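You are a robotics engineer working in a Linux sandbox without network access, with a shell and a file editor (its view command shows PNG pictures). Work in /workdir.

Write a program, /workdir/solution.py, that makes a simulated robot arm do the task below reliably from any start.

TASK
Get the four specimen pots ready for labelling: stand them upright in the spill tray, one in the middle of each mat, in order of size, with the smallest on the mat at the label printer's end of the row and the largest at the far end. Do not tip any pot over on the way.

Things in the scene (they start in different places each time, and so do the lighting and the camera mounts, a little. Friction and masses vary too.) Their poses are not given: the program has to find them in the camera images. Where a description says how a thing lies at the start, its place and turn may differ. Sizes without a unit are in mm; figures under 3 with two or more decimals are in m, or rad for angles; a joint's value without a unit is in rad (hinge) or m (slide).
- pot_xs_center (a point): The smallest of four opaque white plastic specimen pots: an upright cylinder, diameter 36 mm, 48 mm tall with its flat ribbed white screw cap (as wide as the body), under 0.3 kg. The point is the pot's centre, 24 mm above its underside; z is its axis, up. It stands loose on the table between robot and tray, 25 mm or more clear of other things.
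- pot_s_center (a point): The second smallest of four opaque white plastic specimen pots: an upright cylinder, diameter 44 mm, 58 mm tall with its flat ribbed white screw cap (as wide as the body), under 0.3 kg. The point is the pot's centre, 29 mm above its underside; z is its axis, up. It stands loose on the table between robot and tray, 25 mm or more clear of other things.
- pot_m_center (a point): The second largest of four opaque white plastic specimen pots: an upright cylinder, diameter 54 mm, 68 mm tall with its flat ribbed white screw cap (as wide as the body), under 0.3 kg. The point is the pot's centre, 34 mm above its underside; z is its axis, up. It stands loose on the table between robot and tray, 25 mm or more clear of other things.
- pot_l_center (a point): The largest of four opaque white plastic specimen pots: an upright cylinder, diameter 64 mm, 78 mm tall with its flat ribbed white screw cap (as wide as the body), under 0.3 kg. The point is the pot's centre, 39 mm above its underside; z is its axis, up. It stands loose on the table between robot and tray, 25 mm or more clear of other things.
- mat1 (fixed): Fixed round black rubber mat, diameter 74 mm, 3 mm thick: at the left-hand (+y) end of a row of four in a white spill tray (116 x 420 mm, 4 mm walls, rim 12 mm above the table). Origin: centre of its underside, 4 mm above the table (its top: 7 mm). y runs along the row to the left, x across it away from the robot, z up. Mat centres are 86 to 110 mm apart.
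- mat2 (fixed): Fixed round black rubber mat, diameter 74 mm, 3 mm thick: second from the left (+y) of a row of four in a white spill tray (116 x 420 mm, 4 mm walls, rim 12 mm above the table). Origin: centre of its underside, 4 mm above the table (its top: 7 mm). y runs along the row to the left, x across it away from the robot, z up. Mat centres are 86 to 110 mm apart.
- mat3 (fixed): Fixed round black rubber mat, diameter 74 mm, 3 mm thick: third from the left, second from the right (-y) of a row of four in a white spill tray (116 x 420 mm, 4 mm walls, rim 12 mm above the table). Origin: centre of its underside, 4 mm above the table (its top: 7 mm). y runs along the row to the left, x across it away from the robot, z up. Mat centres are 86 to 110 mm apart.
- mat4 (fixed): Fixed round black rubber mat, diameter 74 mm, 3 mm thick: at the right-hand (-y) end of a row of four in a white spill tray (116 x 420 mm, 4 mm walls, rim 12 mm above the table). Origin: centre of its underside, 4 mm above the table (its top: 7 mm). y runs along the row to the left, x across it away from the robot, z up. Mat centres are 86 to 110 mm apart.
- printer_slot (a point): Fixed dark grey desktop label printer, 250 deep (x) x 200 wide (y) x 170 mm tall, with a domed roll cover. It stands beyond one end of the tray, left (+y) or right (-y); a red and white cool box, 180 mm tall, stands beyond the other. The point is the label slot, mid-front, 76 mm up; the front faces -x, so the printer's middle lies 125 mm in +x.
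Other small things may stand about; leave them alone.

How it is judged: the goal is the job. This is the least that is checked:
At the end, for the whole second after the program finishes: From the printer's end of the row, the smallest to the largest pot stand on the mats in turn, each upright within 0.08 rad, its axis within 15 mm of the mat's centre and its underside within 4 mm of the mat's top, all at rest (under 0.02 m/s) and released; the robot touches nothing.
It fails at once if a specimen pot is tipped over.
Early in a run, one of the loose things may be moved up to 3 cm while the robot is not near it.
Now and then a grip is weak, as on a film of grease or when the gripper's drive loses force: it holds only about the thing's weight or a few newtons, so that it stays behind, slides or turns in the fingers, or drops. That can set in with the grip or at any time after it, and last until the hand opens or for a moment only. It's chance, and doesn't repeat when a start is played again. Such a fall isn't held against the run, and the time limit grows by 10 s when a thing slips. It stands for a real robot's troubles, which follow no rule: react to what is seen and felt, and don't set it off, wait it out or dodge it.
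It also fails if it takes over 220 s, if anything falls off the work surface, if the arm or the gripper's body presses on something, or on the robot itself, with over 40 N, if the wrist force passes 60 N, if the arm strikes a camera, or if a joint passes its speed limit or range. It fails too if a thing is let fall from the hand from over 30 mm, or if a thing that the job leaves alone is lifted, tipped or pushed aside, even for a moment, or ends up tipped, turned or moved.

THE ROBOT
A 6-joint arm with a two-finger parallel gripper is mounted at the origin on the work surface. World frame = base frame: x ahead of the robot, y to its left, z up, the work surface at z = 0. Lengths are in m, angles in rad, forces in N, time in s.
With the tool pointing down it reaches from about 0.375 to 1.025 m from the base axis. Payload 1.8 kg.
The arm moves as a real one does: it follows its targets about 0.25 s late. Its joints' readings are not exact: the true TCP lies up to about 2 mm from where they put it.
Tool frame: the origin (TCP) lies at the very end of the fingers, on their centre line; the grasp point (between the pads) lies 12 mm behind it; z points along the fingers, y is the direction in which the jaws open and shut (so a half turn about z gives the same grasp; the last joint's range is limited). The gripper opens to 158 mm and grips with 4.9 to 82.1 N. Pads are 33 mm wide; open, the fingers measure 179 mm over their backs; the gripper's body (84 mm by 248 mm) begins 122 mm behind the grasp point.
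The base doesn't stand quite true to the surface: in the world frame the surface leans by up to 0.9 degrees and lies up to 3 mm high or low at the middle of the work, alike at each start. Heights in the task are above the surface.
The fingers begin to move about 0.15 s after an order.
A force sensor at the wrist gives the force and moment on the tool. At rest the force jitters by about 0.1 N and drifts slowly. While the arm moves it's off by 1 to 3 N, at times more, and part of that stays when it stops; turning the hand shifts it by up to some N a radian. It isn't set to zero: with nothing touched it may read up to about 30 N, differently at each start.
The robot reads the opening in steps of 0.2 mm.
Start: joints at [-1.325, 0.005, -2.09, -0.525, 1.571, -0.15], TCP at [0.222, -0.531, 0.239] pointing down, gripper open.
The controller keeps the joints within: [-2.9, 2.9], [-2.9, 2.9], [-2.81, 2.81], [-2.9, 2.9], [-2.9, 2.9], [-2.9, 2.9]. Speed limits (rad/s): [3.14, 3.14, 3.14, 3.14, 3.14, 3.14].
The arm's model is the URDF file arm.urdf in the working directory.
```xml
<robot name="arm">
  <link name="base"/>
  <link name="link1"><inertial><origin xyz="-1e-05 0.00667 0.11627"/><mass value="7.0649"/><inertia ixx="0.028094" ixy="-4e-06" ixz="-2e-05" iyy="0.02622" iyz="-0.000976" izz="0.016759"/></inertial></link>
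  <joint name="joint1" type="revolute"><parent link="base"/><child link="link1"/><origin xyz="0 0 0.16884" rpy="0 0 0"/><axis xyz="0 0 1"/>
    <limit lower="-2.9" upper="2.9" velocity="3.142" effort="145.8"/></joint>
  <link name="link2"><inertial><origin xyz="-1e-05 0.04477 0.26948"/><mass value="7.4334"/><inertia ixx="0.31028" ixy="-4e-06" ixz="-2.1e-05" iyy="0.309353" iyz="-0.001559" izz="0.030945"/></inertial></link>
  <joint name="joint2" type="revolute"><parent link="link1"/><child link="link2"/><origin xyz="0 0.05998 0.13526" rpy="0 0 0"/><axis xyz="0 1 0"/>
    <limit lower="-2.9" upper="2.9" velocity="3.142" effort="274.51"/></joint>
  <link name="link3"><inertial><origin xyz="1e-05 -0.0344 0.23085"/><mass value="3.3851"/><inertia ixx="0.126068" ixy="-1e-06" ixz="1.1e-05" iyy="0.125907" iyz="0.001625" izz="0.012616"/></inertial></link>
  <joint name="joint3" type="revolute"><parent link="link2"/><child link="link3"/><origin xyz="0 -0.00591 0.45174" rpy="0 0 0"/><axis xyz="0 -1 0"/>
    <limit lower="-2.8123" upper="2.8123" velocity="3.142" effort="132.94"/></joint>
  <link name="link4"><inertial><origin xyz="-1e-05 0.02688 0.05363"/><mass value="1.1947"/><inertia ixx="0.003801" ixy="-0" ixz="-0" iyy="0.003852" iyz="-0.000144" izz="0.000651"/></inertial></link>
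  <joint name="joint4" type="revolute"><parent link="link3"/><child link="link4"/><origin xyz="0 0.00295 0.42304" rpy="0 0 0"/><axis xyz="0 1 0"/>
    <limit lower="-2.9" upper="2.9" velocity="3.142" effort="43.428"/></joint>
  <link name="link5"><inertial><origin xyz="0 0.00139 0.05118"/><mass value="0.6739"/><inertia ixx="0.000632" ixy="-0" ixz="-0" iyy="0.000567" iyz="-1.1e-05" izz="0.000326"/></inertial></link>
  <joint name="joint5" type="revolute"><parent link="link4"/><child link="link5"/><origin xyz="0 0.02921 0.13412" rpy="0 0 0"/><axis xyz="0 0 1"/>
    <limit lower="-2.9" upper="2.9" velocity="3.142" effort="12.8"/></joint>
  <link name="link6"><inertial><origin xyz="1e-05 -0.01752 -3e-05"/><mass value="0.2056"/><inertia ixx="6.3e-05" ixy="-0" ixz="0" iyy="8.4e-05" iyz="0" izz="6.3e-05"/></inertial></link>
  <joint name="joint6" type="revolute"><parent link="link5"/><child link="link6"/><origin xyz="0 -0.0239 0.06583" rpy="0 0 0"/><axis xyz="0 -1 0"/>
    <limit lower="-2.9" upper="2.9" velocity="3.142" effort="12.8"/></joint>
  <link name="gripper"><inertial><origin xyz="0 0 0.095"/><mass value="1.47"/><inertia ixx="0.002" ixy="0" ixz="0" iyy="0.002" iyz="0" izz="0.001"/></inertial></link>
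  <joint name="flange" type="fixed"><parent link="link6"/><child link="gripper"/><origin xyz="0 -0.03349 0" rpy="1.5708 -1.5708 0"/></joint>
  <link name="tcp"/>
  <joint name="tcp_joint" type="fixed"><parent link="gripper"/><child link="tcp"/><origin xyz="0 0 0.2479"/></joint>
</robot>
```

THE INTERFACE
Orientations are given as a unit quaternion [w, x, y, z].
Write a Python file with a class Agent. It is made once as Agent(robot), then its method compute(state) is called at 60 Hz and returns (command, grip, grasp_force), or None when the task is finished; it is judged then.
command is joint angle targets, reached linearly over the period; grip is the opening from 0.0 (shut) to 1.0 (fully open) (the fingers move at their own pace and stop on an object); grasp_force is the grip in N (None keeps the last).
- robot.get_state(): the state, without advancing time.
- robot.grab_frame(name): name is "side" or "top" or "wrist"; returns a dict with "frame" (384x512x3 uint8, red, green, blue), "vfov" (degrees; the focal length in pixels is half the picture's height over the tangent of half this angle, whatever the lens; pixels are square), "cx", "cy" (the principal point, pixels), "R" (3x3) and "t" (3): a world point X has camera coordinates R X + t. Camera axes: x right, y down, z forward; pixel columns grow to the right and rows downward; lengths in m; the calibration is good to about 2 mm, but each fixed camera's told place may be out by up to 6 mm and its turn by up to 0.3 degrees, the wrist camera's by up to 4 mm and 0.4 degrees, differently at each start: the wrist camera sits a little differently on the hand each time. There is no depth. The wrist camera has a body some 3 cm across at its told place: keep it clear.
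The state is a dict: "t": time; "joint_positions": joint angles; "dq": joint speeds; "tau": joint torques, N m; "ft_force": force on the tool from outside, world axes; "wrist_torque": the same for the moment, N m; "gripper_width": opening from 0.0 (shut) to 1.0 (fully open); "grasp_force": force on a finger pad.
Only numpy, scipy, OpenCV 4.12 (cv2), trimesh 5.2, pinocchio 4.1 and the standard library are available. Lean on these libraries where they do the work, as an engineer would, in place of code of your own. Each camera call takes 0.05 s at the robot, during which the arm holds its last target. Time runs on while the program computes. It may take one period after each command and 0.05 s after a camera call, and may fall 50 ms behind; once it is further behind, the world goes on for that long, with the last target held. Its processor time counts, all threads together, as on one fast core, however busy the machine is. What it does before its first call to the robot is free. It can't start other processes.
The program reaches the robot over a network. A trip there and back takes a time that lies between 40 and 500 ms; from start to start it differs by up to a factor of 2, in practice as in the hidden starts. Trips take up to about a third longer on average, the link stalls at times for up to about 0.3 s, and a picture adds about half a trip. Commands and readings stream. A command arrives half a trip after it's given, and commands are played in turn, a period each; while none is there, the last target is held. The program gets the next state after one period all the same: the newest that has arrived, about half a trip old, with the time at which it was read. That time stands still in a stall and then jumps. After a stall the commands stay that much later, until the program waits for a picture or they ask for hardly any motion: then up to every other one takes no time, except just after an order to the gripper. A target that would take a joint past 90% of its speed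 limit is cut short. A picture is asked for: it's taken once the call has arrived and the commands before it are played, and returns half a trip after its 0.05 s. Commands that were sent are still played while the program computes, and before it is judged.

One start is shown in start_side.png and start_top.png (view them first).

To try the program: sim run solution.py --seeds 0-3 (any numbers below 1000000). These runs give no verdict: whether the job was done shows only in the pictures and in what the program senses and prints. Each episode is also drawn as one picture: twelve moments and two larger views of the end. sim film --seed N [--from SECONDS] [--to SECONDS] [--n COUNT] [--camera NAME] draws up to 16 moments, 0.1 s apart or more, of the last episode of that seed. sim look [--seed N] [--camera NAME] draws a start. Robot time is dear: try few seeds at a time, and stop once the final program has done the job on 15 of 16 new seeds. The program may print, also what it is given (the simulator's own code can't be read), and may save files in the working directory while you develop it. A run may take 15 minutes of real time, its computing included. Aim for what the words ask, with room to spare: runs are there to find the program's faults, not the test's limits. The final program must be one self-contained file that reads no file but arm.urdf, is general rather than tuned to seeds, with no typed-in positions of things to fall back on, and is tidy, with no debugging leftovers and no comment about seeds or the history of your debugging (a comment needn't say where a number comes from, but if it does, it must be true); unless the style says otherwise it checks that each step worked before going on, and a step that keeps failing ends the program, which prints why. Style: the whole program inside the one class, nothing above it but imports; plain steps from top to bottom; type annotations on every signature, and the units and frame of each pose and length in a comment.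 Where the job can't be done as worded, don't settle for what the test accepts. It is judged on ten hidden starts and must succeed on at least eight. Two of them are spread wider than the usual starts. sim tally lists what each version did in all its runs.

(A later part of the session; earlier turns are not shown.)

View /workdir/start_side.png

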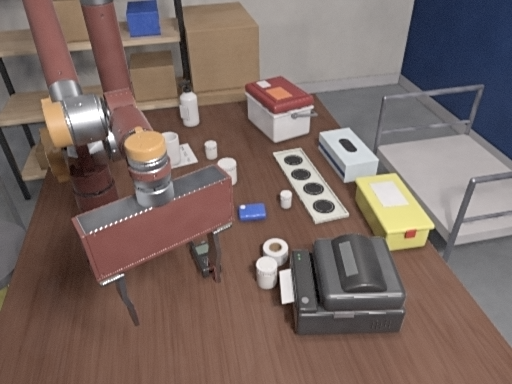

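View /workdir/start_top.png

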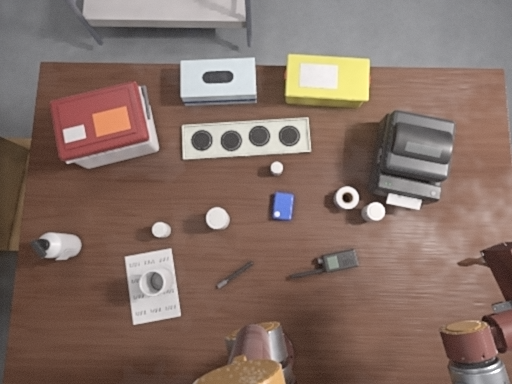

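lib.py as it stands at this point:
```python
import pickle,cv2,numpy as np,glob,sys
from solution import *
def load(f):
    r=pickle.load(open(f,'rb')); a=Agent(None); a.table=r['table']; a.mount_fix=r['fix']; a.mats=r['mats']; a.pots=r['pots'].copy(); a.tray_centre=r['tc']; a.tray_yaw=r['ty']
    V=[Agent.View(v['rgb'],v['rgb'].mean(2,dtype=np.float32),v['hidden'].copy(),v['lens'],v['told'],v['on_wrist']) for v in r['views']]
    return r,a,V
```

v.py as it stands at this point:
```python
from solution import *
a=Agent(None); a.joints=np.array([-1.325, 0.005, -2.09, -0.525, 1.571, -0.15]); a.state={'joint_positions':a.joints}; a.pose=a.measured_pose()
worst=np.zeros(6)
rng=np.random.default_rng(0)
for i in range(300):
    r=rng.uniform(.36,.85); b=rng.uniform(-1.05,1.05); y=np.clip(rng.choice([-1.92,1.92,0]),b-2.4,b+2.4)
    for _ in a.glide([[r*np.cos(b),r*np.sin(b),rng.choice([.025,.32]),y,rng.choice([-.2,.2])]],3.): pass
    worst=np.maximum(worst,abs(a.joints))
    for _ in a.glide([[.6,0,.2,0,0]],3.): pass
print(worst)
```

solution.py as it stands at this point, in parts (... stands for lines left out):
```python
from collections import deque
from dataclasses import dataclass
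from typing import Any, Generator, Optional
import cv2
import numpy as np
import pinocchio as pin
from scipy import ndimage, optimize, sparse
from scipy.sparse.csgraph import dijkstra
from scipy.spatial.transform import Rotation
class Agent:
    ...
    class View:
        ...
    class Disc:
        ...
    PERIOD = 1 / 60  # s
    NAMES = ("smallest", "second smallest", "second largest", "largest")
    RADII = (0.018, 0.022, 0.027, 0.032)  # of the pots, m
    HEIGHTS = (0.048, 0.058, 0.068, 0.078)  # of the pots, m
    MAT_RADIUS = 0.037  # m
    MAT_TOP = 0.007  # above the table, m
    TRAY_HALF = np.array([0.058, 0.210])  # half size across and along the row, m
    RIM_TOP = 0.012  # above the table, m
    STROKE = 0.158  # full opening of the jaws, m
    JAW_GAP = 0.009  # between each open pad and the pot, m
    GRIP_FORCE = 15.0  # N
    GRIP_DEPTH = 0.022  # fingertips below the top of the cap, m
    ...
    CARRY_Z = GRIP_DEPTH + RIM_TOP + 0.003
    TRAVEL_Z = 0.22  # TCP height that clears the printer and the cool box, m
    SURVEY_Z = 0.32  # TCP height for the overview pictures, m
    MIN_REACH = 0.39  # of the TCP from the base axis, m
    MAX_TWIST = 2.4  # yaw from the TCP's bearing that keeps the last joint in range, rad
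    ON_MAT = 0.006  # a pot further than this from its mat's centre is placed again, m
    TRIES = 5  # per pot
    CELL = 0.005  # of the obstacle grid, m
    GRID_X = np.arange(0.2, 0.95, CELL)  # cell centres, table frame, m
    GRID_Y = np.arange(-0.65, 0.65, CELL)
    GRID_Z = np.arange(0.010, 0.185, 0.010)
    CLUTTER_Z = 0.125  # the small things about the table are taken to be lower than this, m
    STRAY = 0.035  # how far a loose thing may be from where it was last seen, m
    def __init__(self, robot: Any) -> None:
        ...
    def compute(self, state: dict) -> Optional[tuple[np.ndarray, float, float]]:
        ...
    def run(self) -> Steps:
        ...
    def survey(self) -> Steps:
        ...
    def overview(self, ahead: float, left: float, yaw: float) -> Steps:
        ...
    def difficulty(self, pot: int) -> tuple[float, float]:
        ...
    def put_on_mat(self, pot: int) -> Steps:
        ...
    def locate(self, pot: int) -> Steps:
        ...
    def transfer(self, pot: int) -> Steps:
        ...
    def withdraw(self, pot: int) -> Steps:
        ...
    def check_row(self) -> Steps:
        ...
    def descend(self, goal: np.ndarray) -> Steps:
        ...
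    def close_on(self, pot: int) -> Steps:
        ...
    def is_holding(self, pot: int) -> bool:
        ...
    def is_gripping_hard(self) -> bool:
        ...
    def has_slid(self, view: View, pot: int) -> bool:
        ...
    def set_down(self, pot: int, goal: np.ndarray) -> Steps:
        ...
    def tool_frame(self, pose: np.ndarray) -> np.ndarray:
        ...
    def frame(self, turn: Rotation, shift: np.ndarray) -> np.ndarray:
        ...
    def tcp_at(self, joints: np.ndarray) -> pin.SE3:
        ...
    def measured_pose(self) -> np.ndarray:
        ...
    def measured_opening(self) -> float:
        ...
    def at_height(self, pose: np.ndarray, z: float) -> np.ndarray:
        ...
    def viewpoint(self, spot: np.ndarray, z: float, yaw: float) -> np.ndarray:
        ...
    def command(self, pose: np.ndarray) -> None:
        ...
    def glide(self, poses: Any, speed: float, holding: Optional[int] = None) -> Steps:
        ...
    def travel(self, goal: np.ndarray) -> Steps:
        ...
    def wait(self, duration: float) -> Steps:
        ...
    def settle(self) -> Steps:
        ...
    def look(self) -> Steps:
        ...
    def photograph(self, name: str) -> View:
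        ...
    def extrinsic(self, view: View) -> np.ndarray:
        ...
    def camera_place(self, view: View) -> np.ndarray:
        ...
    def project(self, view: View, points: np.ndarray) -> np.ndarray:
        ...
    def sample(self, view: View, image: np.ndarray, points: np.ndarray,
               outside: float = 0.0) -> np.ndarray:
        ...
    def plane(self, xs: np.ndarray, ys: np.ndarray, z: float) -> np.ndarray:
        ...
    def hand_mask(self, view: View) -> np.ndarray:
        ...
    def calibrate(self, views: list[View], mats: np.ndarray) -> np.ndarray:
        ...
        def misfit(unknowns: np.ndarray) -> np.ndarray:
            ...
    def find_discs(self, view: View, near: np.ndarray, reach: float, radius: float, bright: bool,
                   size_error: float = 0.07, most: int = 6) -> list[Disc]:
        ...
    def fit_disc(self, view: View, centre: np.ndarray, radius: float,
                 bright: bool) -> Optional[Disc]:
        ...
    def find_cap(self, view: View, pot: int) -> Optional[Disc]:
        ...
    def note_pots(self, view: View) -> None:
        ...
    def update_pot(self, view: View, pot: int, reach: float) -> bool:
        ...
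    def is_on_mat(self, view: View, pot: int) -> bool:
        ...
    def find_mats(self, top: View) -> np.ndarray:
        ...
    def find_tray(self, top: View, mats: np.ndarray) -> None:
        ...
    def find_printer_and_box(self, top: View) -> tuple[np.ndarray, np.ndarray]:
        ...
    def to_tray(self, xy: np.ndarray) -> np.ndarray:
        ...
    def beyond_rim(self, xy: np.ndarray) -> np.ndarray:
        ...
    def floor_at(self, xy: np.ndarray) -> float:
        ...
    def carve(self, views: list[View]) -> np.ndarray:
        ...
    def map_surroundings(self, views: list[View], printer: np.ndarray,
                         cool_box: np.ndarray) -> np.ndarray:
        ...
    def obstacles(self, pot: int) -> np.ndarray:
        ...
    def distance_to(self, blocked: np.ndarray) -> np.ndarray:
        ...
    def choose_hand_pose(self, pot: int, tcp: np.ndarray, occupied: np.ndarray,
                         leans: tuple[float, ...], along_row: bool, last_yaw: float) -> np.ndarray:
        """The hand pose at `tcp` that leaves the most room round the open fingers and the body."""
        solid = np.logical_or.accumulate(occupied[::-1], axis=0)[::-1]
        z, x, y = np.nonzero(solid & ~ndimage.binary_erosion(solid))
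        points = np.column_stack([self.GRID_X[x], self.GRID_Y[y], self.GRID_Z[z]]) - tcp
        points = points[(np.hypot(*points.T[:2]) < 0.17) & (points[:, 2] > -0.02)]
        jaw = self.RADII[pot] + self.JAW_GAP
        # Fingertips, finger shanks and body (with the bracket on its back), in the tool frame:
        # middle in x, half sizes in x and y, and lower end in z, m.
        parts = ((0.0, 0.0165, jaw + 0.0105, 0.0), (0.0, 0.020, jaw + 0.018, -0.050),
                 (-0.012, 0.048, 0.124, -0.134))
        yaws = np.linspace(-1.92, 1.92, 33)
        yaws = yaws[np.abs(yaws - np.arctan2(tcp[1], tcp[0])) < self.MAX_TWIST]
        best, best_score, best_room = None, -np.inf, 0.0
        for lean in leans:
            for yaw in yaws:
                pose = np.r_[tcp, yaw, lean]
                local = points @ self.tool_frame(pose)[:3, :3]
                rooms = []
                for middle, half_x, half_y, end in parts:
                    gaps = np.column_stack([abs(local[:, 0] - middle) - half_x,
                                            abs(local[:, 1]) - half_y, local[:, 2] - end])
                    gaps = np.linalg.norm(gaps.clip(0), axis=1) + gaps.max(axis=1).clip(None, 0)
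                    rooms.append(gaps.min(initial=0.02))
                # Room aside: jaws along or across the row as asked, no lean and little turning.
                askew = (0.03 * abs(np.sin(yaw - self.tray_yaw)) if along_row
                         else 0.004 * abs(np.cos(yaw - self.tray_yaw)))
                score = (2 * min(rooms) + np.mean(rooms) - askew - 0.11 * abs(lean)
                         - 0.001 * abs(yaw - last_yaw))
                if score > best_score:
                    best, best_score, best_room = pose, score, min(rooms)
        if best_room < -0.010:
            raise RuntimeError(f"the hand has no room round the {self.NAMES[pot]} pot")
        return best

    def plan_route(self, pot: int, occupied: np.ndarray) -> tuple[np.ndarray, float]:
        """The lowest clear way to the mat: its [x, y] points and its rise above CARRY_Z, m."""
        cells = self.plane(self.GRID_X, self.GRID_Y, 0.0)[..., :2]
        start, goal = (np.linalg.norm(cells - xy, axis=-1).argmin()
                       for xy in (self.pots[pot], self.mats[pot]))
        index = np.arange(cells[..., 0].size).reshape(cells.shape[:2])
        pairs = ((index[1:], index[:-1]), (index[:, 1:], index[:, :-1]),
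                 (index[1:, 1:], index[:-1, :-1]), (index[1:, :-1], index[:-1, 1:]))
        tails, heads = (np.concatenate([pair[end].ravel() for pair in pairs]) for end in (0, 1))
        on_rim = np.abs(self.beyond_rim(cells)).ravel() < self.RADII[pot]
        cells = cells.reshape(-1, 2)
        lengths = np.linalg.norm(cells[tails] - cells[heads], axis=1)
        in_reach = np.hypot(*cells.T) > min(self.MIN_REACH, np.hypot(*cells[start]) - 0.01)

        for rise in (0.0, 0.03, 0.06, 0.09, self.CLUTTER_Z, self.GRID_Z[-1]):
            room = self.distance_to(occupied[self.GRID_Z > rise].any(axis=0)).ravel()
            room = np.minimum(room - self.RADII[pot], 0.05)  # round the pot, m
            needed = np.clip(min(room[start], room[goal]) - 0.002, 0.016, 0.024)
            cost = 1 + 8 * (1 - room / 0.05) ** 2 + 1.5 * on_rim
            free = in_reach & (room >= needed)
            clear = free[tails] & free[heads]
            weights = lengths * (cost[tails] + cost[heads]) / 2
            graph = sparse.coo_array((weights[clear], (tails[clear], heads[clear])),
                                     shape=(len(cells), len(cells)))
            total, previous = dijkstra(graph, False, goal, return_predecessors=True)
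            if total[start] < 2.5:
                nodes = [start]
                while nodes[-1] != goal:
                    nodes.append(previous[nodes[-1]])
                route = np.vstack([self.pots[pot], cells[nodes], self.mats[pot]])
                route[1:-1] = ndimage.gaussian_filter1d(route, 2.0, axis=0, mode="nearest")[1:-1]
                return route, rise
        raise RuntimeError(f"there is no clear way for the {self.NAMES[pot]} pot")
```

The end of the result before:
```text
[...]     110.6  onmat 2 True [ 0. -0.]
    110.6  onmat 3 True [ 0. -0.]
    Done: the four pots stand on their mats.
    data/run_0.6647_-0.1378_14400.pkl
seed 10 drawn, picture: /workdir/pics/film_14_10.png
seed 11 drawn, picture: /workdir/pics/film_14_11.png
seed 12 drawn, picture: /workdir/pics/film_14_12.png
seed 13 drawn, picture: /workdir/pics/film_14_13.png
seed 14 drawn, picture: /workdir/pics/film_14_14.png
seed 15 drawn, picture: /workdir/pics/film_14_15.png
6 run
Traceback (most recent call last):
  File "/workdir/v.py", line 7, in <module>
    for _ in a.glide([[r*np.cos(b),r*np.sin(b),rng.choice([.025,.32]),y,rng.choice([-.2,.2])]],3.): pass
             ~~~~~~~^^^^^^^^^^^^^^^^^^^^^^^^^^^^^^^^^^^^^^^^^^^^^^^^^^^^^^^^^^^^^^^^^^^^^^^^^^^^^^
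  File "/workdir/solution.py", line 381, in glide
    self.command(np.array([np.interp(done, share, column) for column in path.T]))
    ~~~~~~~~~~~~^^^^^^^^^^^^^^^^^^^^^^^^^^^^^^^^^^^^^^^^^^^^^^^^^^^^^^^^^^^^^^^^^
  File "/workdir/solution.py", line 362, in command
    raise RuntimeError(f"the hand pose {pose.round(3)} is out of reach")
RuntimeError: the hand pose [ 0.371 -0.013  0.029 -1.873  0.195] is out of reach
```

```bash
cd /workdir; cat > v.py <<'E'
from lib import *
np.set_printoptions(suppress=True,linewidth=200,precision=2)
a=Agent(None); a.joints=np.array([-1.325, 0.005, -2.09, -0.525, 1.571, -0.15]); a.state={'joint_positions':a.joints}; a.pose=a.measured_pose()
a.model.upperPositionLimit=np.ones(6)*9
for r in (.36,.40,.45,.8):
  for y,l in ((0,0),(0,.2),(0,-.2),(-1.9,.2),(-1.9,-.2),(1.9,.2),(1.9,-.2)):
    for _ in a.glide([[r,0,.025,y,l]],1.): pass
    print(r,y,l,a.joints)
r,a,V=load(glob.glob('data/run_0.6274*')[0]);L=np.array(r['log'])
for l in L[(L[:,0]>70)&(L[:,0]<79)][::12]: print('%.2f cmd %.1f meas %.1f'%(l[0],l[3]*1e3,l[8]*1e3),l[11:14],'%.1f %.1f'%(l[17]*1e3,l[18]))
for f in sorted(glob.glob('data/run_*14[234]??.pkl')):
    r,a,V=load(f); prev={}
    for v,d in list(zip(V,r['views']))[1:8]:
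        if d['pose'][2]<.2: continue
        for p in range(4):
            c=a.find_cap(v,p)
            if c:
                if p in prev and np.hypot(*(c.centre-prev[p][1])[:2])>.004: print(f,p,prev[p][0],d['t'],(c.centre-prev[p][1])*1e3)
                prev[p]=(d['t'],c.centre)
E
python3 v.py
```

```text
0.36 0 0 [-0.24  0.19 -2.8  -1.41  1.57 -0.24]
0.36 0 0.2 [-0.21  0.11 -2.63 -0.98  1.53 -0.2 ]
0.36 0 -0.2 [-0.29  0.61 -2.94 -2.17  1.63 -0.29]
0.36 -1.9 0.2 [-0.42  0.19 -2.84 -1.43  1.77  1.48]
0.36 -1.9 -0.2 [-0.08  0.19 -2.74 -1.31  1.38  1.83]
0.36 1.9 0.2 [-0.09  0.33 -2.84 -1.68  1.39 -1.99]
0.36 1.9 -0.2 [-0.38  0.11 -2.73 -1.13  1.72 -2.29]
0.4 0 0 [-0.22  0.23 -2.7  -1.36  1.57 -0.22]
0.4 0 0.2 [-0.19  0.18 -2.53 -0.95  1.53 -0.18]
0.4 0 -0.2 [-0.26  0.5  -2.84 -1.97  1.62 -0.25]
0.4 -1.9 0.2 [-0.38  0.24 -2.74 -1.4   1.77  1.52]
0.4 -1.9 -0.2 [-0.07  0.24 -2.64 -1.26  1.38  1.84]
0.4 1.9 0.2 [-0.08  0.34 -2.74 -1.59  1.39 -1.98]
0.4 1.9 -0.2 [-0.34  0.17 -2.64 -1.11  1.73 -2.25]
0.45 0 0 [-0.19  0.29 -2.58 -1.3   1.57 -0.19]
0.45 0 0.2 [-0.17  0.26 -2.41 -0.9   1.54 -0.17]
0.45 0 -0.2 [-0.22  0.46 -2.72 -1.81  1.61 -0.22]
0.45 -1.9 0.2 [-0.33  0.29 -2.62 -1.34  1.77  1.57]
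0.45 -1.9 -0.2 [-0.06  0.3  -2.52 -1.2   1.38  1.84]
0.45 1.9 0.2 [-0.07  0.36 -2.62 -1.49  1.39 -1.97]
0.45 1.9 -0.2 [-0.3   0.25 -2.52 -1.08  1.73 -2.21]
0.8 0 0 [-0.11  0.74 -1.64 -0.81  1.57 -0.11]
0.8 0 0.2 [-0.1   0.8  -1.42 -0.45  1.55 -0.1 ]
0.8 0 -0.2 [-0.12  0.74 -1.82 -1.18  1.59 -0.11]
0.8 -1.9 0.2 [-0.18  0.73 -1.7  -0.89  1.77  1.72]
0.8 -1.9 -0.2 [-0.04  0.77 -1.57 -0.71  1.38  1.87]
0.8 1.9 0.2 [-0.04  0.75 -1.7  -0.95  1.38 -1.94]
0.8 1.9 -0.2 [-0.18  0.75 -1.57 -0.66  1.75 -2.08]
70.01 cmd 93.0 meas 92.9 [ 9.83  7.91 -6.06] 63.8 15.0
70.21 cmd 93.0 meas 92.4 [10.03  8.86 -5.76] 63.8 15.0
70.41 cmd 93.0 meas 91.9 [10.    8.05 -6.74] 63.8 15.0
70.61 cmd 93.0 meas 91.4 [10.68  7.65 -5.11] 63.8 15.0
70.81 cmd 93.0 meas 90.9 [10.57  8.21 -6.49] 63.8 15.0
71.01 cmd 93.0 meas 91.4 [10.23  7.8  -6.24] 63.8 15.0
71.21 cmd 93.0 meas 92.4 [10.47  7.59 -6.11] 63.8 15.0
71.41 cmd 93.0 meas 92.8 [10.02  8.46 -5.94] 63.8 15.0
71.61 cmd 91.2 meas 93.0 [10.24  8.2  -5.82] 63.8 15.0
71.81 cmd 89.5 meas 93.0 [10.23  8.28 -5.93] 63.8 15.0
72.01 cmd 89.5 meas 93.0 [10.15  8.18 -6.08] 63.8 15.0
72.21 cmd 88.4 meas 91.9 [10.29  8.27 -6.21] 63.8 15.0
72.41 cmd 86.1 meas 89.6 [ 9.72  8.14 -6.28] 63.8 15.0
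72.61 cmd 85.9 meas 90.2 [10.53  7.72 -5.87] 63.8 15.0
72.81 cmd 85.9 meas 90.1 [10.42  7.78 -5.92] 63.8 15.0
73.01 cmd 84.8 meas 88.0 [10.33  8.2  -5.91] 63.8 15.0
73.21 cmd 82.8 meas 86.3 [ 9.96  8.19 -5.92] 63.8 15.0
73.41 cmd 82.6 meas 86.1 [10.21  8.08 -5.73] 63.8 15.0
73.61 cmd 82.2 meas 85.7 [10.26  8.29 -5.82] 63.8 15.0
73.81 cmd 80.0 meas 83.5 [10.2   7.89 -6.  ] 63.8 15.0
74.01 cmd 79.4 meas 82.9 [10.39  7.65 -5.78] 63.8 15.0
74.21 cmd 79.0 meas 82.5 [10.45  7.57 -5.63] 63.8 15.0
74.41 cmd 77.5 meas 81.0 [10.08  7.49 -5.93] 63.8 15.0
74.61 cmd 76.2 meas 79.7 [10.14  8.1  -5.85] 63.8 15.0
74.81 cmd 75.8 meas 79.3 [10.14  8.16 -5.88] 63.8 15.0
75.01 cmd 74.9 meas 78.4 [ 9.85  8.09 -6.18] 63.8 15.0
75.21 cmd 73.2 meas 76.7 [10.    8.1  -6.03] 63.8 15.0
75.41 cmd 72.6 meas 76.1 [10.26  7.93 -6.01] 63.8 15.0
75.61 cmd 71.9 meas 75.4 [10.42  8.47 -5.88] 63.8 15.0
75.81 cmd 70.4 meas 73.9 [10.12  8.03 -6.06] 63.8 15.0
76.01 cmd 69.4 meas 72.9 [10.29  8.17 -5.96] 63.8 15.0
76.21 cmd 68.9 meas 72.4 [10.14  8.39 -5.97] 63.8 15.0
76.41 cmd 67.7 meas 71.2 [10.27  7.83 -5.69] 63.8 15.0
76.61 cmd 66.3 meas 69.8 [ 9.94  8.33 -5.76] 63.8 15.0
76.81 cmd 65.7 meas 69.2 [ 9.83  8.07 -5.69] 63.8 15.0
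77.01 cmd 65.3 meas 68.8 [ 9.19  7.69 -3.56] 63.8 15.0
77.21 cmd 63.9 meas 67.4 [ 9.19  8.3  -3.87] 63.8 15.0
77.41 cmd 65.0 meas 66.3 [ 9.84  8.19 -3.43] 63.8 15.0
77.61 cmd 67.0 meas 65.7 [ 9.86  8.11 -3.37] 63.8 15.0
77.81 cmd 67.0 meas 64.7 [10.05  8.15 -3.75] 63.8 15.0
78.01 cmd 67.0 meas 64.2 [10.41  7.74 -4.55] 63.8 15.0
78.21 cmd 67.0 meas 64.2 [10.53  7.79 -4.55] 63.8 15.0
78.41 cmd 67.0 meas 64.3 [ 9.9   7.66 -5.9 ] 63.8 15.0
78.61 cmd 70.1 meas 66.0 [ 9.96  7.69 -5.03] 81.6 0.0
78.81 cmd 93.4 meas 66.4 [10.28  7.95 -5.06] 82.1 0.0
data/run_0.5860_0.0989_14296.pkl 3 15.8417 35.9167 [ 154.58 -388.13    0.  ]
data/run_0.6274_-0.0647_14414.pkl 0 16.6333 36.025 [  78.29 -217.14    0.  ]
```

```bash
cd /workdir; python3 - <<'E'
s=open('solution.py').read()
def rep(a,b):
    global s
    assert s.count(a)==1,a
    s=s.replace(a,b)
rep('''                local = points @ self.tool_frame(pose)[:3, :3]
''','''                axes = self.tool_frame(pose)[:3, :3]
                wrist = tcp - 0.3 * axes[:, 2]  # table frame, m
                if lean and np.hypot(*wrist[:2]) < self.MIN_REACH:
                    continue
                local = points @ axes
''')
rep("        if best_room < -0.010:","        if best is None or best_room < -0.010:")
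rep('''        in_reach = np.hypot(*cells.T) > min(self.MIN_REACH, np.hypot(*cells[start]) - 0.01)
''','''        nearest = min(self.MIN_REACH + 0.04, np.hypot(*cells[start]) - 0.01)  # to the base axis, m
        in_reach = np.hypot(*cells.T) > nearest
''')
open('solution.py','w').write(s)
E
cat solution.py; awk 'length>100{print FILENAME": "FNR}' solution.py
```

```text
from collections import deque
from dataclasses import dataclass
from typing import Any, Generator, Optional

import cv2
import numpy as np
import pinocchio as pin
from scipy import ndimage, optimize, sparse
from scipy.sparse.csgraph import dijkstra
from scipy.spatial.transform import Rotation


class Agent:
    """Stands four specimen pots on the tray's mats, smallest at the printer's end.

    Units are m, rad, N and s. Positions are in the table frame unless said otherwise: the base
    frame, tilted and raised so that z = 0 is the work surface (measured in `calibrate`).
    A hand pose is [x, y, z, yaw, lean]: the TCP in the table frame, the turn of the downward
    hand about the vertical, and its lean about the jaw axis.
    Methods that take time are generators, which yield once per control period.
    """

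    Steps = Generator[None, None, Any]

    @dataclass
    class View:
        rgb: np.ndarray
        grey: np.ndarray
        hidden: np.ndarray  # true at the pixels that the hand may cover
        lens: np.ndarray  # 3x3 camera matrix, pixels
        told: np.ndarray  # 4x4, base frame to camera frame as reported, m
        on_wrist: bool

    @dataclass
    class Disc:
        centre: np.ndarray  # [x, y, z], table frame, m
        radius: float  # as it appears in the plane that was searched, m
        support: float  # share of the outline that lies on an edge

    PERIOD = 1 / 60  # s
    NAMES = ("smallest", "second smallest", "second largest", "largest")
    RADII = (0.018, 0.022, 0.027, 0.032)  # of the pots, m
    HEIGHTS = (0.048, 0.058, 0.068, 0.078)  # of the pots, m
    MAT_RADIUS = 0.037  # m
    MAT_TOP = 0.007  # above the table, m
    TRAY_HALF = np.array([0.058, 0.210])  # half size across and along the row, m
    RIM_TOP = 0.012  # above the table, m

    STROKE = 0.158  # full opening of the jaws, m
    JAW_GAP = 0.009  # between each open pad and the pot, m
    GRIP_FORCE = 15.0  # N
    GRIP_DEPTH = 0.022  # fingertips below the top of the cap, m
    # A carried pot's underside above the table, m: so low that a pot which slips out lands on
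    # its base, and so high that one which only slides down the pads still clears the tray's rim.
    CARRY_Z = GRIP_DEPTH + RIM_TOP + 0.003
    TRAVEL_Z = 0.22  # TCP height that clears the printer and the cool box, m
    SURVEY_Z = 0.32  # TCP height for the overview pictures, m
    MIN_REACH = 0.39  # of the TCP from the base axis, m
    MAX_TWIST = 2.4  # yaw from the TCP's bearing that keeps the last joint in range, rad
    ON_MAT = 0.006  # a pot further than this from its mat's centre is placed again, m
    TRIES = 5  # per pot

    CELL = 0.005  # of the obstacle grid, m
    GRID_X = np.arange(0.2, 0.95, CELL)  # cell centres, table frame, m
    GRID_Y = np.arange(-0.65, 0.65, CELL)
    GRID_Z = np.arange(0.010, 0.185, 0.010)
    CLUTTER_Z = 0.125  # the small things about the table are taken to be lower than this, m
    STRAY = 0.035  # how far a loose thing may be from where it was last seen, m

    def __init__(self, robot: Any) -> None:
        self.model = pin.buildModelFromUrdf("arm.urdf")
        self.data = self.model.createData()
        self.tcp_id = self.model.getFrameId("tcp")
        self.robot = robot
        self.state: dict = {}
        self.joints = np.zeros(6)  # commanded, rad
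        self.pose = np.zeros(5)  # commanded hand pose
        self.opening = self.STROKE  # commanded, m
        self.table = np.eye(4)  # table frame to base frame, m
        self.mount_fix = np.eye(4)  # told to true wrist camera frame, m
        self.mats = np.zeros((4, 2))  # [x, y] of the mat for each pot, table frame, m
        self.pots = np.full((4, 2), np.nan)  # [x, y] where each pot was last seen, table frame, m
        self.tray_centre = np.zeros(2)  # [x, y], table frame, m
        self.tray_yaw = 0.0  # direction across the row, table frame, rad
        self.surveyed = np.zeros(0, bool)  # [z, x, y] cells of the grid that may be occupied
        self.recent: deque[Agent.View] = deque(maxlen=4)  # the latest wrist pictures from above
        self.script = self.run()

    def compute(self, state: dict) -> Optional[tuple[np.ndarray, float, float]]:
        self.state = state
        try:
            next(self.script)
        except StopIteration:
            return None
        return self.joints, self.opening / self.STROKE, self.GRIP_FORCE

    # ------------------------------------------------------------------ the job

    def run(self) -> Steps:
        self.joints = np.array(self.state["joint_positions"])
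        self.pose = self.measured_pose()
        try:
            yield from self.survey()
            waiting = [0, 1, 2, 3]
            while waiting:
                pot = min(waiting, key=self.difficulty)
                yield from self.put_on_mat(pot)
                waiting.remove(pot)
            yield from self.check_row()
            print("Done: the four pots stand on their mats.")
        except RuntimeError as error:
            print(f"Stopped: {error}.")
        yield from self.settle()

    def survey(self) -> Steps:
        """Finds the mats, the pots, the printer's end and whatever else stands about."""
        top = self.photograph("top")
        mats = self.find_mats(top)
        self.find_tray(top, mats)
        printer, cool_box = self.find_printer_and_box(top)

        # Opposite turns of the hand show up the error in the wrist camera's mount.
        self.opening = 0.0
        views = []
        for ahead, left, yaw in ((-0.10, -0.25, 0.0), (-0.04, -0.06, -1.5),
                                 (-0.04, 0.06, 1.5), (-0.10, 0.25, 0.0)):
            views.append((yield from self.overview(ahead, left, yaw)))
        self.mats = self.calibrate(views, mats)
        top_error = (self.mats - mats).mean(axis=0)  # of the top camera, [x, y], m
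        top.told = top.told @ self.frame(Rotation.identity(), np.r_[-top_error, 0.0])
        self.tray_centre += top_error
        if printer[1] > cool_box[1]:
            self.mats = self.mats[::-1]

        for view in views:
            self.note_pots(view)
        for left in (0.2, -0.1, -0.4, 0.45):
            if np.isnan(self.pots).any():
                views.append((yield from self.overview(-0.22, left, 0.0)))
                self.note_pots(views[-1])
        if np.isnan(self.pots).any():
            raise RuntimeError("not all four pots are to be seen")
        self.surveyed = self.map_surroundings([top] + views, printer, cool_box)
        self.recent.append(views[-1])

    def overview(self, ahead: float, left: float, yaw: float) -> Steps:
        """A wrist picture from high over a spot `ahead` and `left` of the tray's centre, m."""
        yield from self.travel(self.viewpoint(self.tray_centre + [ahead, left], self.SURVEY_Z, yaw))
        return (yield from self.look())

    def difficulty(self, pot: int) -> tuple[float, float]:
        """Pots with a low way to their mats go first, and of those the one nearest the tray."""
        return self.plan_route(pot, self.obstacles(pot))[1], self.beyond_rim(self.pots[pot])

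    def put_on_mat(self, pot: int) -> Steps:
        """Moves one pot until it is seen standing in the middle of its mat."""
        for _ in range(self.TRIES):
            yield from self.locate(pot)
            if np.hypot(*(self.pots[pot] - self.mats[pot])) < self.ON_MAT:
                return
            trouble = yield from self.transfer(pot)
            if trouble:
                print(f"The {self.NAMES[pot]} pot {trouble}.")
            yield from self.withdraw(pot)
            self.recent.append((yield from self.look()))
            if self.is_on_mat(self.recent[-1], pot):
                return
        raise RuntimeError(f"the {self.NAMES[pot]} pot is not on its mat after {self.TRIES} tries")

    def locate(self, pot: int) -> Steps:
        """Measures the pot's place from above it, and its neighbours' too."""
        self.opening = self.STROKE
        self.update_pot(self.recent[-1], pot, 0.06)
        for z, yaw, reach in ((self.TRAVEL_Z, 0.0, 0.06), (self.SURVEY_Z, 0.0, 0.25),
                              (self.TRAVEL_Z, 1.2, 0.10), (self.TRAVEL_Z, -1.2, 0.10)):
            expected = self.pots[pot].copy()
            yield from self.travel(self.viewpoint(expected, z, yaw))
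            view = yield from self.look()
            self.recent.append(view)
            if self.is_on_mat(view, pot):
                return
            if self.update_pot(view, pot, reach) and np.hypot(*(self.pots[pot] - expected)) < 0.06:
                for other in {0, 1, 2, 3} - {pot}:
                    self.update_pot(view, other, self.STRAY)
                return
        raise RuntimeError(f"the {self.NAMES[pot]} pot cannot be found standing upright")

    def transfer(self, pot: int) -> Steps:
        """Picks the pot up and sets it on its mat. Returns what went wrong, if anything did."""
        grip_z = self.HEIGHTS[pot] - self.GRIP_DEPTH  # TCP above the pot's underside, m
        floor = self.floor_at(self.pots[pot])  # under the pot, m
        # A pot that fell onto the rim leans off it, so it is gripped with the jaws along the rim.
        on_rim = -self.RADII[pot] < self.beyond_rim(self.pots[pot]) < self.RADII[pot] + 0.018
        occupied = self.obstacles(pot)
        pick = self.choose_hand_pose(pot, np.r_[self.pots[pot], floor + grip_z], occupied,
                                     (0.0, 0.2, -0.2), on_rim, self.pose[3])
        place = self.choose_hand_pose(pot, np.r_[self.mats[pot], self.MAT_TOP + grip_z], occupied,
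                                      (pick[4],), False, pick[3])
        route, rise = self.plan_route(pot, occupied)

        # Grip.
        self.opening = 2 * (self.RADII[pot] + self.JAW_GAP)
        yield from self.travel(self.at_height(pick, self.TRAVEL_Z))
        if not (yield from self.descend(pick)):
            return "could not be reached, as the hand met something"
        if not (yield from self.close_on(pot)):
            return "was not gripped firmly"

        # Lift, and see that it came along. A leaning body hangs lower, so it goes a little higher.
        low_z = self.CARRY_Z + grip_z + 0.05 * abs(pick[4])  # of the TCP, m
        yield from self.glide([self.at_height(pick, low_z)], 0.08)
        view = yield from self.look()
        if not self.is_holding(pot):
            return "stayed behind"
        if not on_rim and (self.has_slid(view, pot) or not self.is_gripping_hard()):
            yield from self.set_down(pot, pick)
            return "was held too weakly to be carried"

        # Carry, turning the hand on the way.
        path = np.column_stack([route, np.full(len(route), low_z + rise),
                                np.linspace(pick[3:], place[3:], len(route))])
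        if rise:
            yield from self.glide(path[:1], 0.12, holding=pot)
        yield from self.glide(path, 0.13, holding=pot)
        if rise:
            yield from self.glide([self.at_height(place, low_z)], 0.12, holding=pot)

        # Set it down.
        if self.is_holding(pot):
            yield from self.set_down(pot, place)
        self.pots[pot] = self.measured_pose()[:2]
        return None if self.is_holding(pot) else "slipped out on the way"

    def withdraw(self, pot: int) -> Steps:
        """Lets go and rises straight up, opening wide for a clear view once above the pots."""
        self.opening = 2 * (self.RADII[pot] + self.JAW_GAP)
        for _ in range(round(3.0 / self.PERIOD)):
            if self.measured_opening() > self.opening - 0.003:
                break
            yield
        else:
            raise RuntimeError("the fingers do not open")
        yield from self.glide([self.at_height(self.pose, self.TRAVEL_Z)], 0.18)
        self.opening = self.STROKE

    def check_row(self) -> Steps:
        """Looks over the finished row, and sees again to any pot that is not where it belongs."""
        yield from self.travel(self.viewpoint(self.tray_centre, self.TRAVEL_Z, self.tray_yaw))
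        view = yield from self.look()
        self.recent.append(view)
        for pot in range(4):
            if not self.is_on_mat(view, pot):
                yield from self.put_on_mat(pot)

    # ------------------------------------------------------------------ handling a pot

    def descend(self, goal: np.ndarray) -> Steps:
        """Lowers the open hand round a pot. Returns whether it got there without contact."""
        rest = self.state["ft_force"][2]
        yield from self.glide([self.at_height(goal, goal[2] + self.GRIP_DEPTH + 0.015)], 0.18)
        for _ in self.glide([goal], 0.04):
            if self.state["ft_force"][2] - rest > 12.0:
                self.command(self.at_height(goal, self.measured_pose()[2] + 0.003))
                return False
            yield
        yield from self.wait(0.2)
        return True

    def close_on(self, pot: int) -> Steps:
        """Closes the jaws. Returns whether they hold the pot's width with the force asked for."""
        for opening in np.linspace(self.opening, 2 * self.RADII[pot] - 0.004, 24):
            self.opening = opening
            yield
        self.opening = 0.0
        for _ in range(round(2.5 / self.PERIOD)):
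            if self.is_gripping_hard() and self.is_holding(pot):
                return True
            yield
        return False

    def is_holding(self, pot: int) -> bool:
        return abs(self.measured_opening() - 2 * self.RADII[pot]) < 0.004

    def is_gripping_hard(self) -> bool:
        return self.state["grasp_force"] > 0.6 * self.GRIP_FORCE

    def has_slid(self, view: View, pot: int) -> bool:
        """Whether the cap's outline shows that the pot has sunk in the fingers."""
        angles = np.linspace(0, 2 * np.pi, 60, endpoint=False)
        rays = np.column_stack([np.cos(angles), np.sin(angles), np.zeros(60)])
        span = np.linspace(-0.005, 0.005, 21)
        shifts = np.reshape([self.plane(span, span, z)  # of the cap's centre from the TCP, m
                             for z in np.arange(0.0, self.GRIP_DEPTH + 0.003, 0.001)], (-1, 1, 3))
        inner, outer = (self.sample(view, view.grey, self.pose[:3] + shifts + rays * radius)
                        for radius in (self.RADII[pot] - 0.0008, self.RADII[pot] + 0.0003))
        # The cap lies in the hand's shadow, so any edge counts, light or dark.
        edge = np.abs(inner - outer)
        match = (edge / (edge + 15)).mean(axis=1)
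        return match.max() > 0.52 and shifts[match.argmax(), 0, 2] < self.GRIP_DEPTH - 0.007

    def set_down(self, pot: int, goal: np.ndarray) -> Steps:
        """Lowers the pot to the hand pose `goal`, or until it is felt to stand or slips out."""
        yield from self.settle()
        rest = self.state["ft_force"][2]
        for _ in range(round(20.0 / self.PERIOD)):
            z = self.measured_pose()[2]
            # The arm is stiff and the readings come late, so the target stays only `lead`, m,
            # below them. That bounds the force wherever a pot that has slid touches down.
< truncated lines 309-546 >
...ge) / pixel
                weight = usable / (1 + (misfit / scale) ** 2)
            centre, radius = centre + [change[0], change[1], 0], radius + change[2]

        support = np.mean(usable & (np.abs(misfit) < max(0.7, 0.0008 / pixel)))
        face = self.sample(view, view.grey,
                           centre + rays[:, None] * np.linspace(0, 0.7 * radius, 8)[None, :, None])
        darkest, middle, brightest = np.percentile(face, [5, 50, 95])
        if bright:
            is_even = darkest > 0.7 * brightest and middle > 1.15 * np.median(view.grey)
        else:
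            is_even = brightest < 0.7 * np.percentile(view.grey, 99)
        return self.Disc(centre, radius, support) if is_even and support > 0.5 else None

    def find_cap(self, view: View, pot: int) -> Optional[Disc]:
        """The cap of one pot, anywhere on the table in front of the tray."""
        near = np.r_[self.tray_centre[0], 0.0, self.HEIGHTS[pot]]
        caps = self.find_discs(view, near, 0.6, self.RADII[pot], True, most=8)
        caps = [cap for cap in caps if cap.support > 0.75]
        return caps[0] if caps else None

    def note_pots(self, view: View) -> None:
        for pot in range(4):
            if cap := self.find_cap(view, pot):
                self.pots[pot] = cap.centre[:2]

    def update_pot(self, view: View, pot: int, reach: float) -> bool:
        """Looks for the pot within `reach`, m, of its last place. Returns whether it was seen."""
        for _ in range(2):
            floor = self.floor_at(self.pots[pot])
            near = np.r_[self.pots[pot], floor + self.HEIGHTS[pot]]
            caps = self.find_discs(view, near, reach, self.RADII[pot], True)
            if not caps:
                return False
            self.pots[pot] = caps[0].centre[:2]
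            if self.floor_at(self.pots[pot]) == floor:
                break
        return True

    def is_on_mat(self, view: View, pot: int) -> bool:
        """Whether the part of the black mat that is hidden is what this pot, centred, would hide."""
        span = np.arange(-self.MAT_RADIUS, self.MAT_RADIUS, 0.0015)
        points = self.plane(span, span, 0.0)
        inside = np.linalg.norm(points, axis=-1) < self.MAT_RADIUS - 0.001
        points += np.r_[self.mats[pot], self.MAT_TOP]
        inside &= self.sample(view, view.hidden, points, 1.0) == 0
        if inside.sum() < 1000 or np.hypot(*(self.pots[pot] - self.mats[pot])) > 0.04:
            return False
        white = np.minimum(self.sample(view, view.grey, points)[inside],
                           0.7 * np.percentile(view.grey, 99))

        # A point is hidden if its sight line, up to the cap's height, passes through the pot.
        points = points[inside]
        sight = self.camera_place(view) - points
        sight = sight[:, :2] * self.HEIGHTS[pot] / sight[:, 2:]
        span = np.arange(-0.010, 0.0101, 0.001)
        places = self.mats[pot] + self.plane(span, span, 0.0).reshape(-1, 3)[:, :2]
        to_axis = places[:, None] - points[:, :2]
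        share = ((to_axis * sight).sum(axis=-1) / ((sight ** 2).sum(axis=-1) + 1e-12)).clip(0, 1)
        hidden = np.linalg.norm(to_axis - share[..., None] * sight, axis=-1) < self.RADII[pot]
        match = ((hidden @ (white - white.mean()))
                 / (len(white) * hidden.std(axis=1).clip(0.1) * max(white.std(), 10.0)))
        place = places[match.argmax()]
        if match.max() < 0.65 or np.hypot(*(place - self.mats[pot])) >= self.ON_MAT:
            return False
        self.pots[pot] = place
        return True

    def find_mats(self, top: View) -> np.ndarray:
        """[x, y] of the four mats from right to left, table frame, m."""
        middle = np.r_[self.GRID_X.mean(), 0.0, self.MAT_TOP]
        discs = self.find_discs(top, middle, 0.5, self.MAT_RADIUS, False, size_error=0.12, most=10)
        mats = np.array(sorted((disc.centre[1], disc.centre[0]) for disc in discs[:4]))
        if len(mats) < 4 or np.any(abs(np.hypot(*np.diff(mats, axis=0).T) - 0.098) > 0.025):
            raise RuntimeError("no row of four mats is to be seen")
        return mats[:, ::-1].copy()

    def find_tray(self, top: View, mats: np.ndarray) -> None:
        """Fits the tray's outline, white inside and table outside, round the mats."""
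        share = np.linspace(-0.9, 0.9, 15)
        sides = np.array([(side, s) for side in (-1, 1) for s in share]
                         + [(s, side) for side in (-1, 1) for s in share[::2]])
        row = mats[-1] - mats[0]
        shifts = self.plane(np.arange(-0.02, 0.021, 0.002), np.arange(-0.05, 0.051, 0.002), 0.0)
        centres = shifts.reshape(-1, 1, 3) + np.r_[mats.mean(axis=0), self.RIM_TOP]
        best = -np.inf
        for yaw in np.arctan2(-row[0], row[1]) + np.linspace(-0.12, 0.12, 17):
            turn = Rotation.from_euler("z", yaw).as_matrix()[:, :2]
            inner, outer = (self.sample(top, top.grey, centres + sides * half @ turn.T)
                            for half in (self.TRAY_HALF - 0.003, self.TRAY_HALF + 0.004))
            contrast = (inner - outer).mean(axis=1)
            if contrast.max() > best:
                best = contrast.max()
                self.tray_centre, self.tray_yaw = centres[contrast.argmax(), 0, :2].copy(), yaw

    def find_printer_and_box(self, top: View) -> tuple[np.ndarray, np.ndarray]:
        """[x, y] of the dark grey printer and of the red-lidded cool box, table frame, m."""
        points = self.plane(self.GRID_X, self.GRID_Y, 0.15)
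        along = self.to_tray(points[..., :2])[..., 1]
        beyond = (np.abs(along) > self.TRAY_HALF[1]) & (points[..., 0] > 0.4)
        red, green, blue = (self.sample(top, top.rgb[..., i], points, 255.0) for i in range(3))
        is_dark = (abs(red - blue) < 0.15 * red) & (red < 0.85 * np.median(top.rgb[..., 0]))
        is_red = (red > 1.6 * green) & (red > 1.6 * blue)
        places = []
        for mask in (is_dark & beyond, is_red & beyond):
            filled = ndimage.uniform_filter(mask * 1.0, round(0.2 / self.CELL), mode="constant")
            if filled.max() < 0.15:
                raise RuntimeError("the printer or the cool box is not to be seen")
            places.append(points[filled > 0.9 * filled.max()].mean(axis=0)[:2])
        if np.prod(self.to_tray(np.array(places))[:, 1]) > 0:
            raise RuntimeError("it is not clear at which end of the tray the printer stands")
        return places[0], places[1]

    def to_tray(self, xy: np.ndarray) -> np.ndarray:
        """[x, y] in the table frame to [across, along] the row from the tray's centre, m."""
        return (xy - self.tray_centre) @ Rotation.from_euler("z", self.tray_yaw).as_matrix()[:2, :2]

    def beyond_rim(self, xy: np.ndarray) -> np.ndarray:
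        """How far [x, y] lies outside the tray, m; negative inside."""
        return (np.abs(self.to_tray(xy)) - self.TRAY_HALF).max(axis=-1)

    def floor_at(self, xy: np.ndarray) -> float:
        """The height on which a pot at [x, y] stands, m."""
        return self.MAT_TOP if self.beyond_rim(xy) < 0 else 0.0

    # ------------------------------------------------------------------ keeping clear of things

    def carve(self, views: list[View]) -> np.ndarray:
        """[z, x, y] cells of the grid through which no view sees bare table, the tray left out."""
        levels = [self.plane(self.GRID_X, self.GRID_Y, z) for z in self.GRID_Z]
        occupied = np.array([self.beyond_rim(levels[0][..., :2]) > 0.008] * len(levels))
        for view in views:
            # The table's wood keeps its tint in shadow and, mostly, in glare.
            red, green, blue = cv2.split(cv2.GaussianBlur(view.rgb.astype(np.float32), (0, 0), 0.8))
            redness, warmth = (red - green) / (red + 10), (green - blue) / (red + 10)
            wood = ~view.hidden & (redness > 0.08) & (redness < 0.3)
            redness, warmth = redness / np.median(redness[wood]), warmth / np.median(warmth[wood])
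            bare = (redness > 0.6) & (redness < 1.4) & (warmth > 0.35) & (warmth < 1.8)
            bare = cv2.erode((bare & ~view.hidden).astype(np.float32), np.ones((3, 3)))
            occupied &= np.array([self.sample(view, bare, level) < 0.5 for level in levels])
        return occupied

    def map_surroundings(self, views: list[View], printer: np.ndarray,
                         cool_box: np.ndarray) -> np.ndarray:
        """[z, x, y] cells that may be occupied, even if a loose thing has strayed since."""
        occupied = self.carve(views)
        footprint = ndimage.binary_fill_holes(occupied[:3].any(axis=0))
        low = self.GRID_Z < self.CLUTTER_Z
        occupied[low] = self.distance_to(footprint) <= self.STRAY

        # Only the printer and the cool box are taller; both overhang their bases a little.
        cells = self.plane(self.GRID_X, self.GRID_Y, 0.0)[..., :2]
        distance = np.minimum(*(np.linalg.norm(cells - xy, axis=-1) for xy in (printer, cool_box)))
        cores = (self.distance_to(~footprint) > 0.05) & (distance < 0.15)
        occupied[~low] &= self.distance_to(cores) < 0.05 + 0.03
        return occupied

    def obstacles(self, pot: int) -> np.ndarray:
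        """[z, x, y] cells that the hand and this pot must keep out of, as recent pictures show."""
        occupied = self.surveyed & self.carve(list(self.recent))
        occupied[self.GRID_Z < self.CLUTTER_Z] &= self.distance_to(occupied[:3].any(axis=0)) < 0.011
        cells = self.plane(self.GRID_X, self.GRID_Y, 0.0)[..., :2]
        distance = np.linalg.norm(cells - self.pots[:, None, None], axis=-1)
        occupied[:, distance[pot] < self.RADII[pot] + 0.020] = False
        for other in {0, 1, 2, 3} - {pot}:
            inside = distance[other] < self.RADII[other]
            occupied[self.GRID_Z < self.HEIGHTS[other] + 0.012] |= inside
        return occupied

    def distance_to(self, blocked: np.ndarray) -> np.ndarray:
        """From each [x, y] cell to the nearest blocked one, m."""
        free = (~blocked).astype(np.uint8)
        return cv2.distanceTransform(free, cv2.DIST_L2, cv2.DIST_MASK_PRECISE) * self.CELL

    def choose_hand_pose(self, pot: int, tcp: np.ndarray, occupied: np.ndarray,
                         leans: tuple[float, ...], along_row: bool, last_yaw: float) -> np.ndarray:
        """The hand pose at `tcp` that leaves the most room round the open fingers and the body."""
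        solid = np.logical_or.accumulate(occupied[::-1], axis=0)[::-1]
        z, x, y = np.nonzero(solid & ~ndimage.binary_erosion(solid))
        points = np.column_stack([self.GRID_X[x], self.GRID_Y[y], self.GRID_Z[z]]) - tcp
        points = points[(np.hypot(*points.T[:2]) < 0.17) & (points[:, 2] > -0.02)]
        jaw = self.RADII[pot] + self.JAW_GAP
        # Fingertips, finger shanks and body (with the bracket on its back), in the tool frame:
        # middle in x, half sizes in x and y, and lower end in z, m.
        parts = ((0.0, 0.0165, jaw + 0.0105, 0.0), (0.0, 0.020, jaw + 0.018, -0.050),
                 (-0.012, 0.048, 0.124, -0.134))
        yaws = np.linspace(-1.92, 1.92, 33)
        yaws = yaws[np.abs(yaws - np.arctan2(tcp[1], tcp[0])) < self.MAX_TWIST]
        best, best_score, best_room = None, -np.inf, 0.0
        for lean in leans:
            for yaw in yaws:
                pose = np.r_[tcp, yaw, lean]
                axes = self.tool_frame(pose)[:3, :3]
                wrist = tcp - 0.3 * axes[:, 2]  # table frame, m
                if lean and np.hypot(*wrist[:2]) < self.MIN_REACH:
                    continue
                local = points @ axes
                rooms = []
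                for middle, half_x, half_y, end in parts:
                    gaps = np.column_stack([abs(local[:, 0] - middle) - half_x,
                                            abs(local[:, 1]) - half_y, local[:, 2] - end])
                    gaps = np.linalg.norm(gaps.clip(0), axis=1) + gaps.max(axis=1).clip(None, 0)
                    rooms.append(gaps.min(initial=0.02))
                # Room aside: jaws along or across the row as asked, no lean and little turning.
                askew = (0.03 * abs(np.sin(yaw - self.tray_yaw)) if along_row
                         else 0.004 * abs(np.cos(yaw - self.tray_yaw)))
                score = (2 * min(rooms) + np.mean(rooms) - askew - 0.11 * abs(lean)
                         - 0.001 * abs(yaw - last_yaw))
                if score > best_score:
                    best, best_score, best_room = pose, score, min(rooms)
        if best is None or best_room < -0.010:
            raise RuntimeError(f"the hand has no room round the {self.NAMES[pot]} pot")
        return best

    def plan_route(self, pot: int, occupied: np.ndarray) -> tuple[np.ndarray, float]:
        """The lowest clear way to the mat: its [x, y] points and its rise above CARRY_Z, m."""
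        cells = self.plane(self.GRID_X, self.GRID_Y, 0.0)[..., :2]
        start, goal = (np.linalg.norm(cells - xy, axis=-1).argmin()
                       for xy in (self.pots[pot], self.mats[pot]))
        index = np.arange(cells[..., 0].size).reshape(cells.shape[:2])
        pairs = ((index[1:], index[:-1]), (index[:, 1:], index[:, :-1]),
                 (index[1:, 1:], index[:-1, :-1]), (index[1:, :-1], index[:-1, 1:]))
        tails, heads = (np.concatenate([pair[end].ravel() for pair in pairs]) for end in (0, 1))
        on_rim = np.abs(self.beyond_rim(cells)).ravel() < self.RADII[pot]
        cells = cells.reshape(-1, 2)
        lengths = np.linalg.norm(cells[tails] - cells[heads], axis=1)
        nearest = min(self.MIN_REACH + 0.04, np.hypot(*cells[start]) - 0.01)  # to the base axis, m
        in_reach = np.hypot(*cells.T) > nearest

        for rise in (0.0, 0.03, 0.06, 0.09, self.CLUTTER_Z, self.GRID_Z[-1]):
            room = self.distance_to(occupied[self.GRID_Z > rise].any(axis=0)).ravel()
            room = np.minimum(room - self.RADII[pot], 0.05)  # round the pot, m
            needed = np.clip(min(room[start], room[goal]) - 0.002, 0.016, 0.024)
            cost = 1 + 8 * (1 - room / 0.05) ** 2 + 1.5 * on_rim
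            free = in_reach & (room >= needed)
            clear = free[tails] & free[heads]
            weights = lengths * (cost[tails] + cost[heads]) / 2
            graph = sparse.coo_array((weights[clear], (tails[clear], heads[clear])),
                                     shape=(len(cells), len(cells)))
            total, previous = dijkstra(graph, False, goal, return_predecessors=True)
            if total[start] < 2.5:
                nodes = [start]
                while nodes[-1] != goal:
                    nodes.append(previous[nodes[-1]])
                route = np.vstack([self.pots[pot], cells[nodes], self.mats[pot]])
                route[1:-1] = ndimage.gaussian_filter1d(route, 2.0, axis=0, mode="nearest")[1:-1]
                return route, rise
        raise RuntimeError(f"there is no clear way for the {self.NAMES[pot]} pot")
solution.py: 586
```

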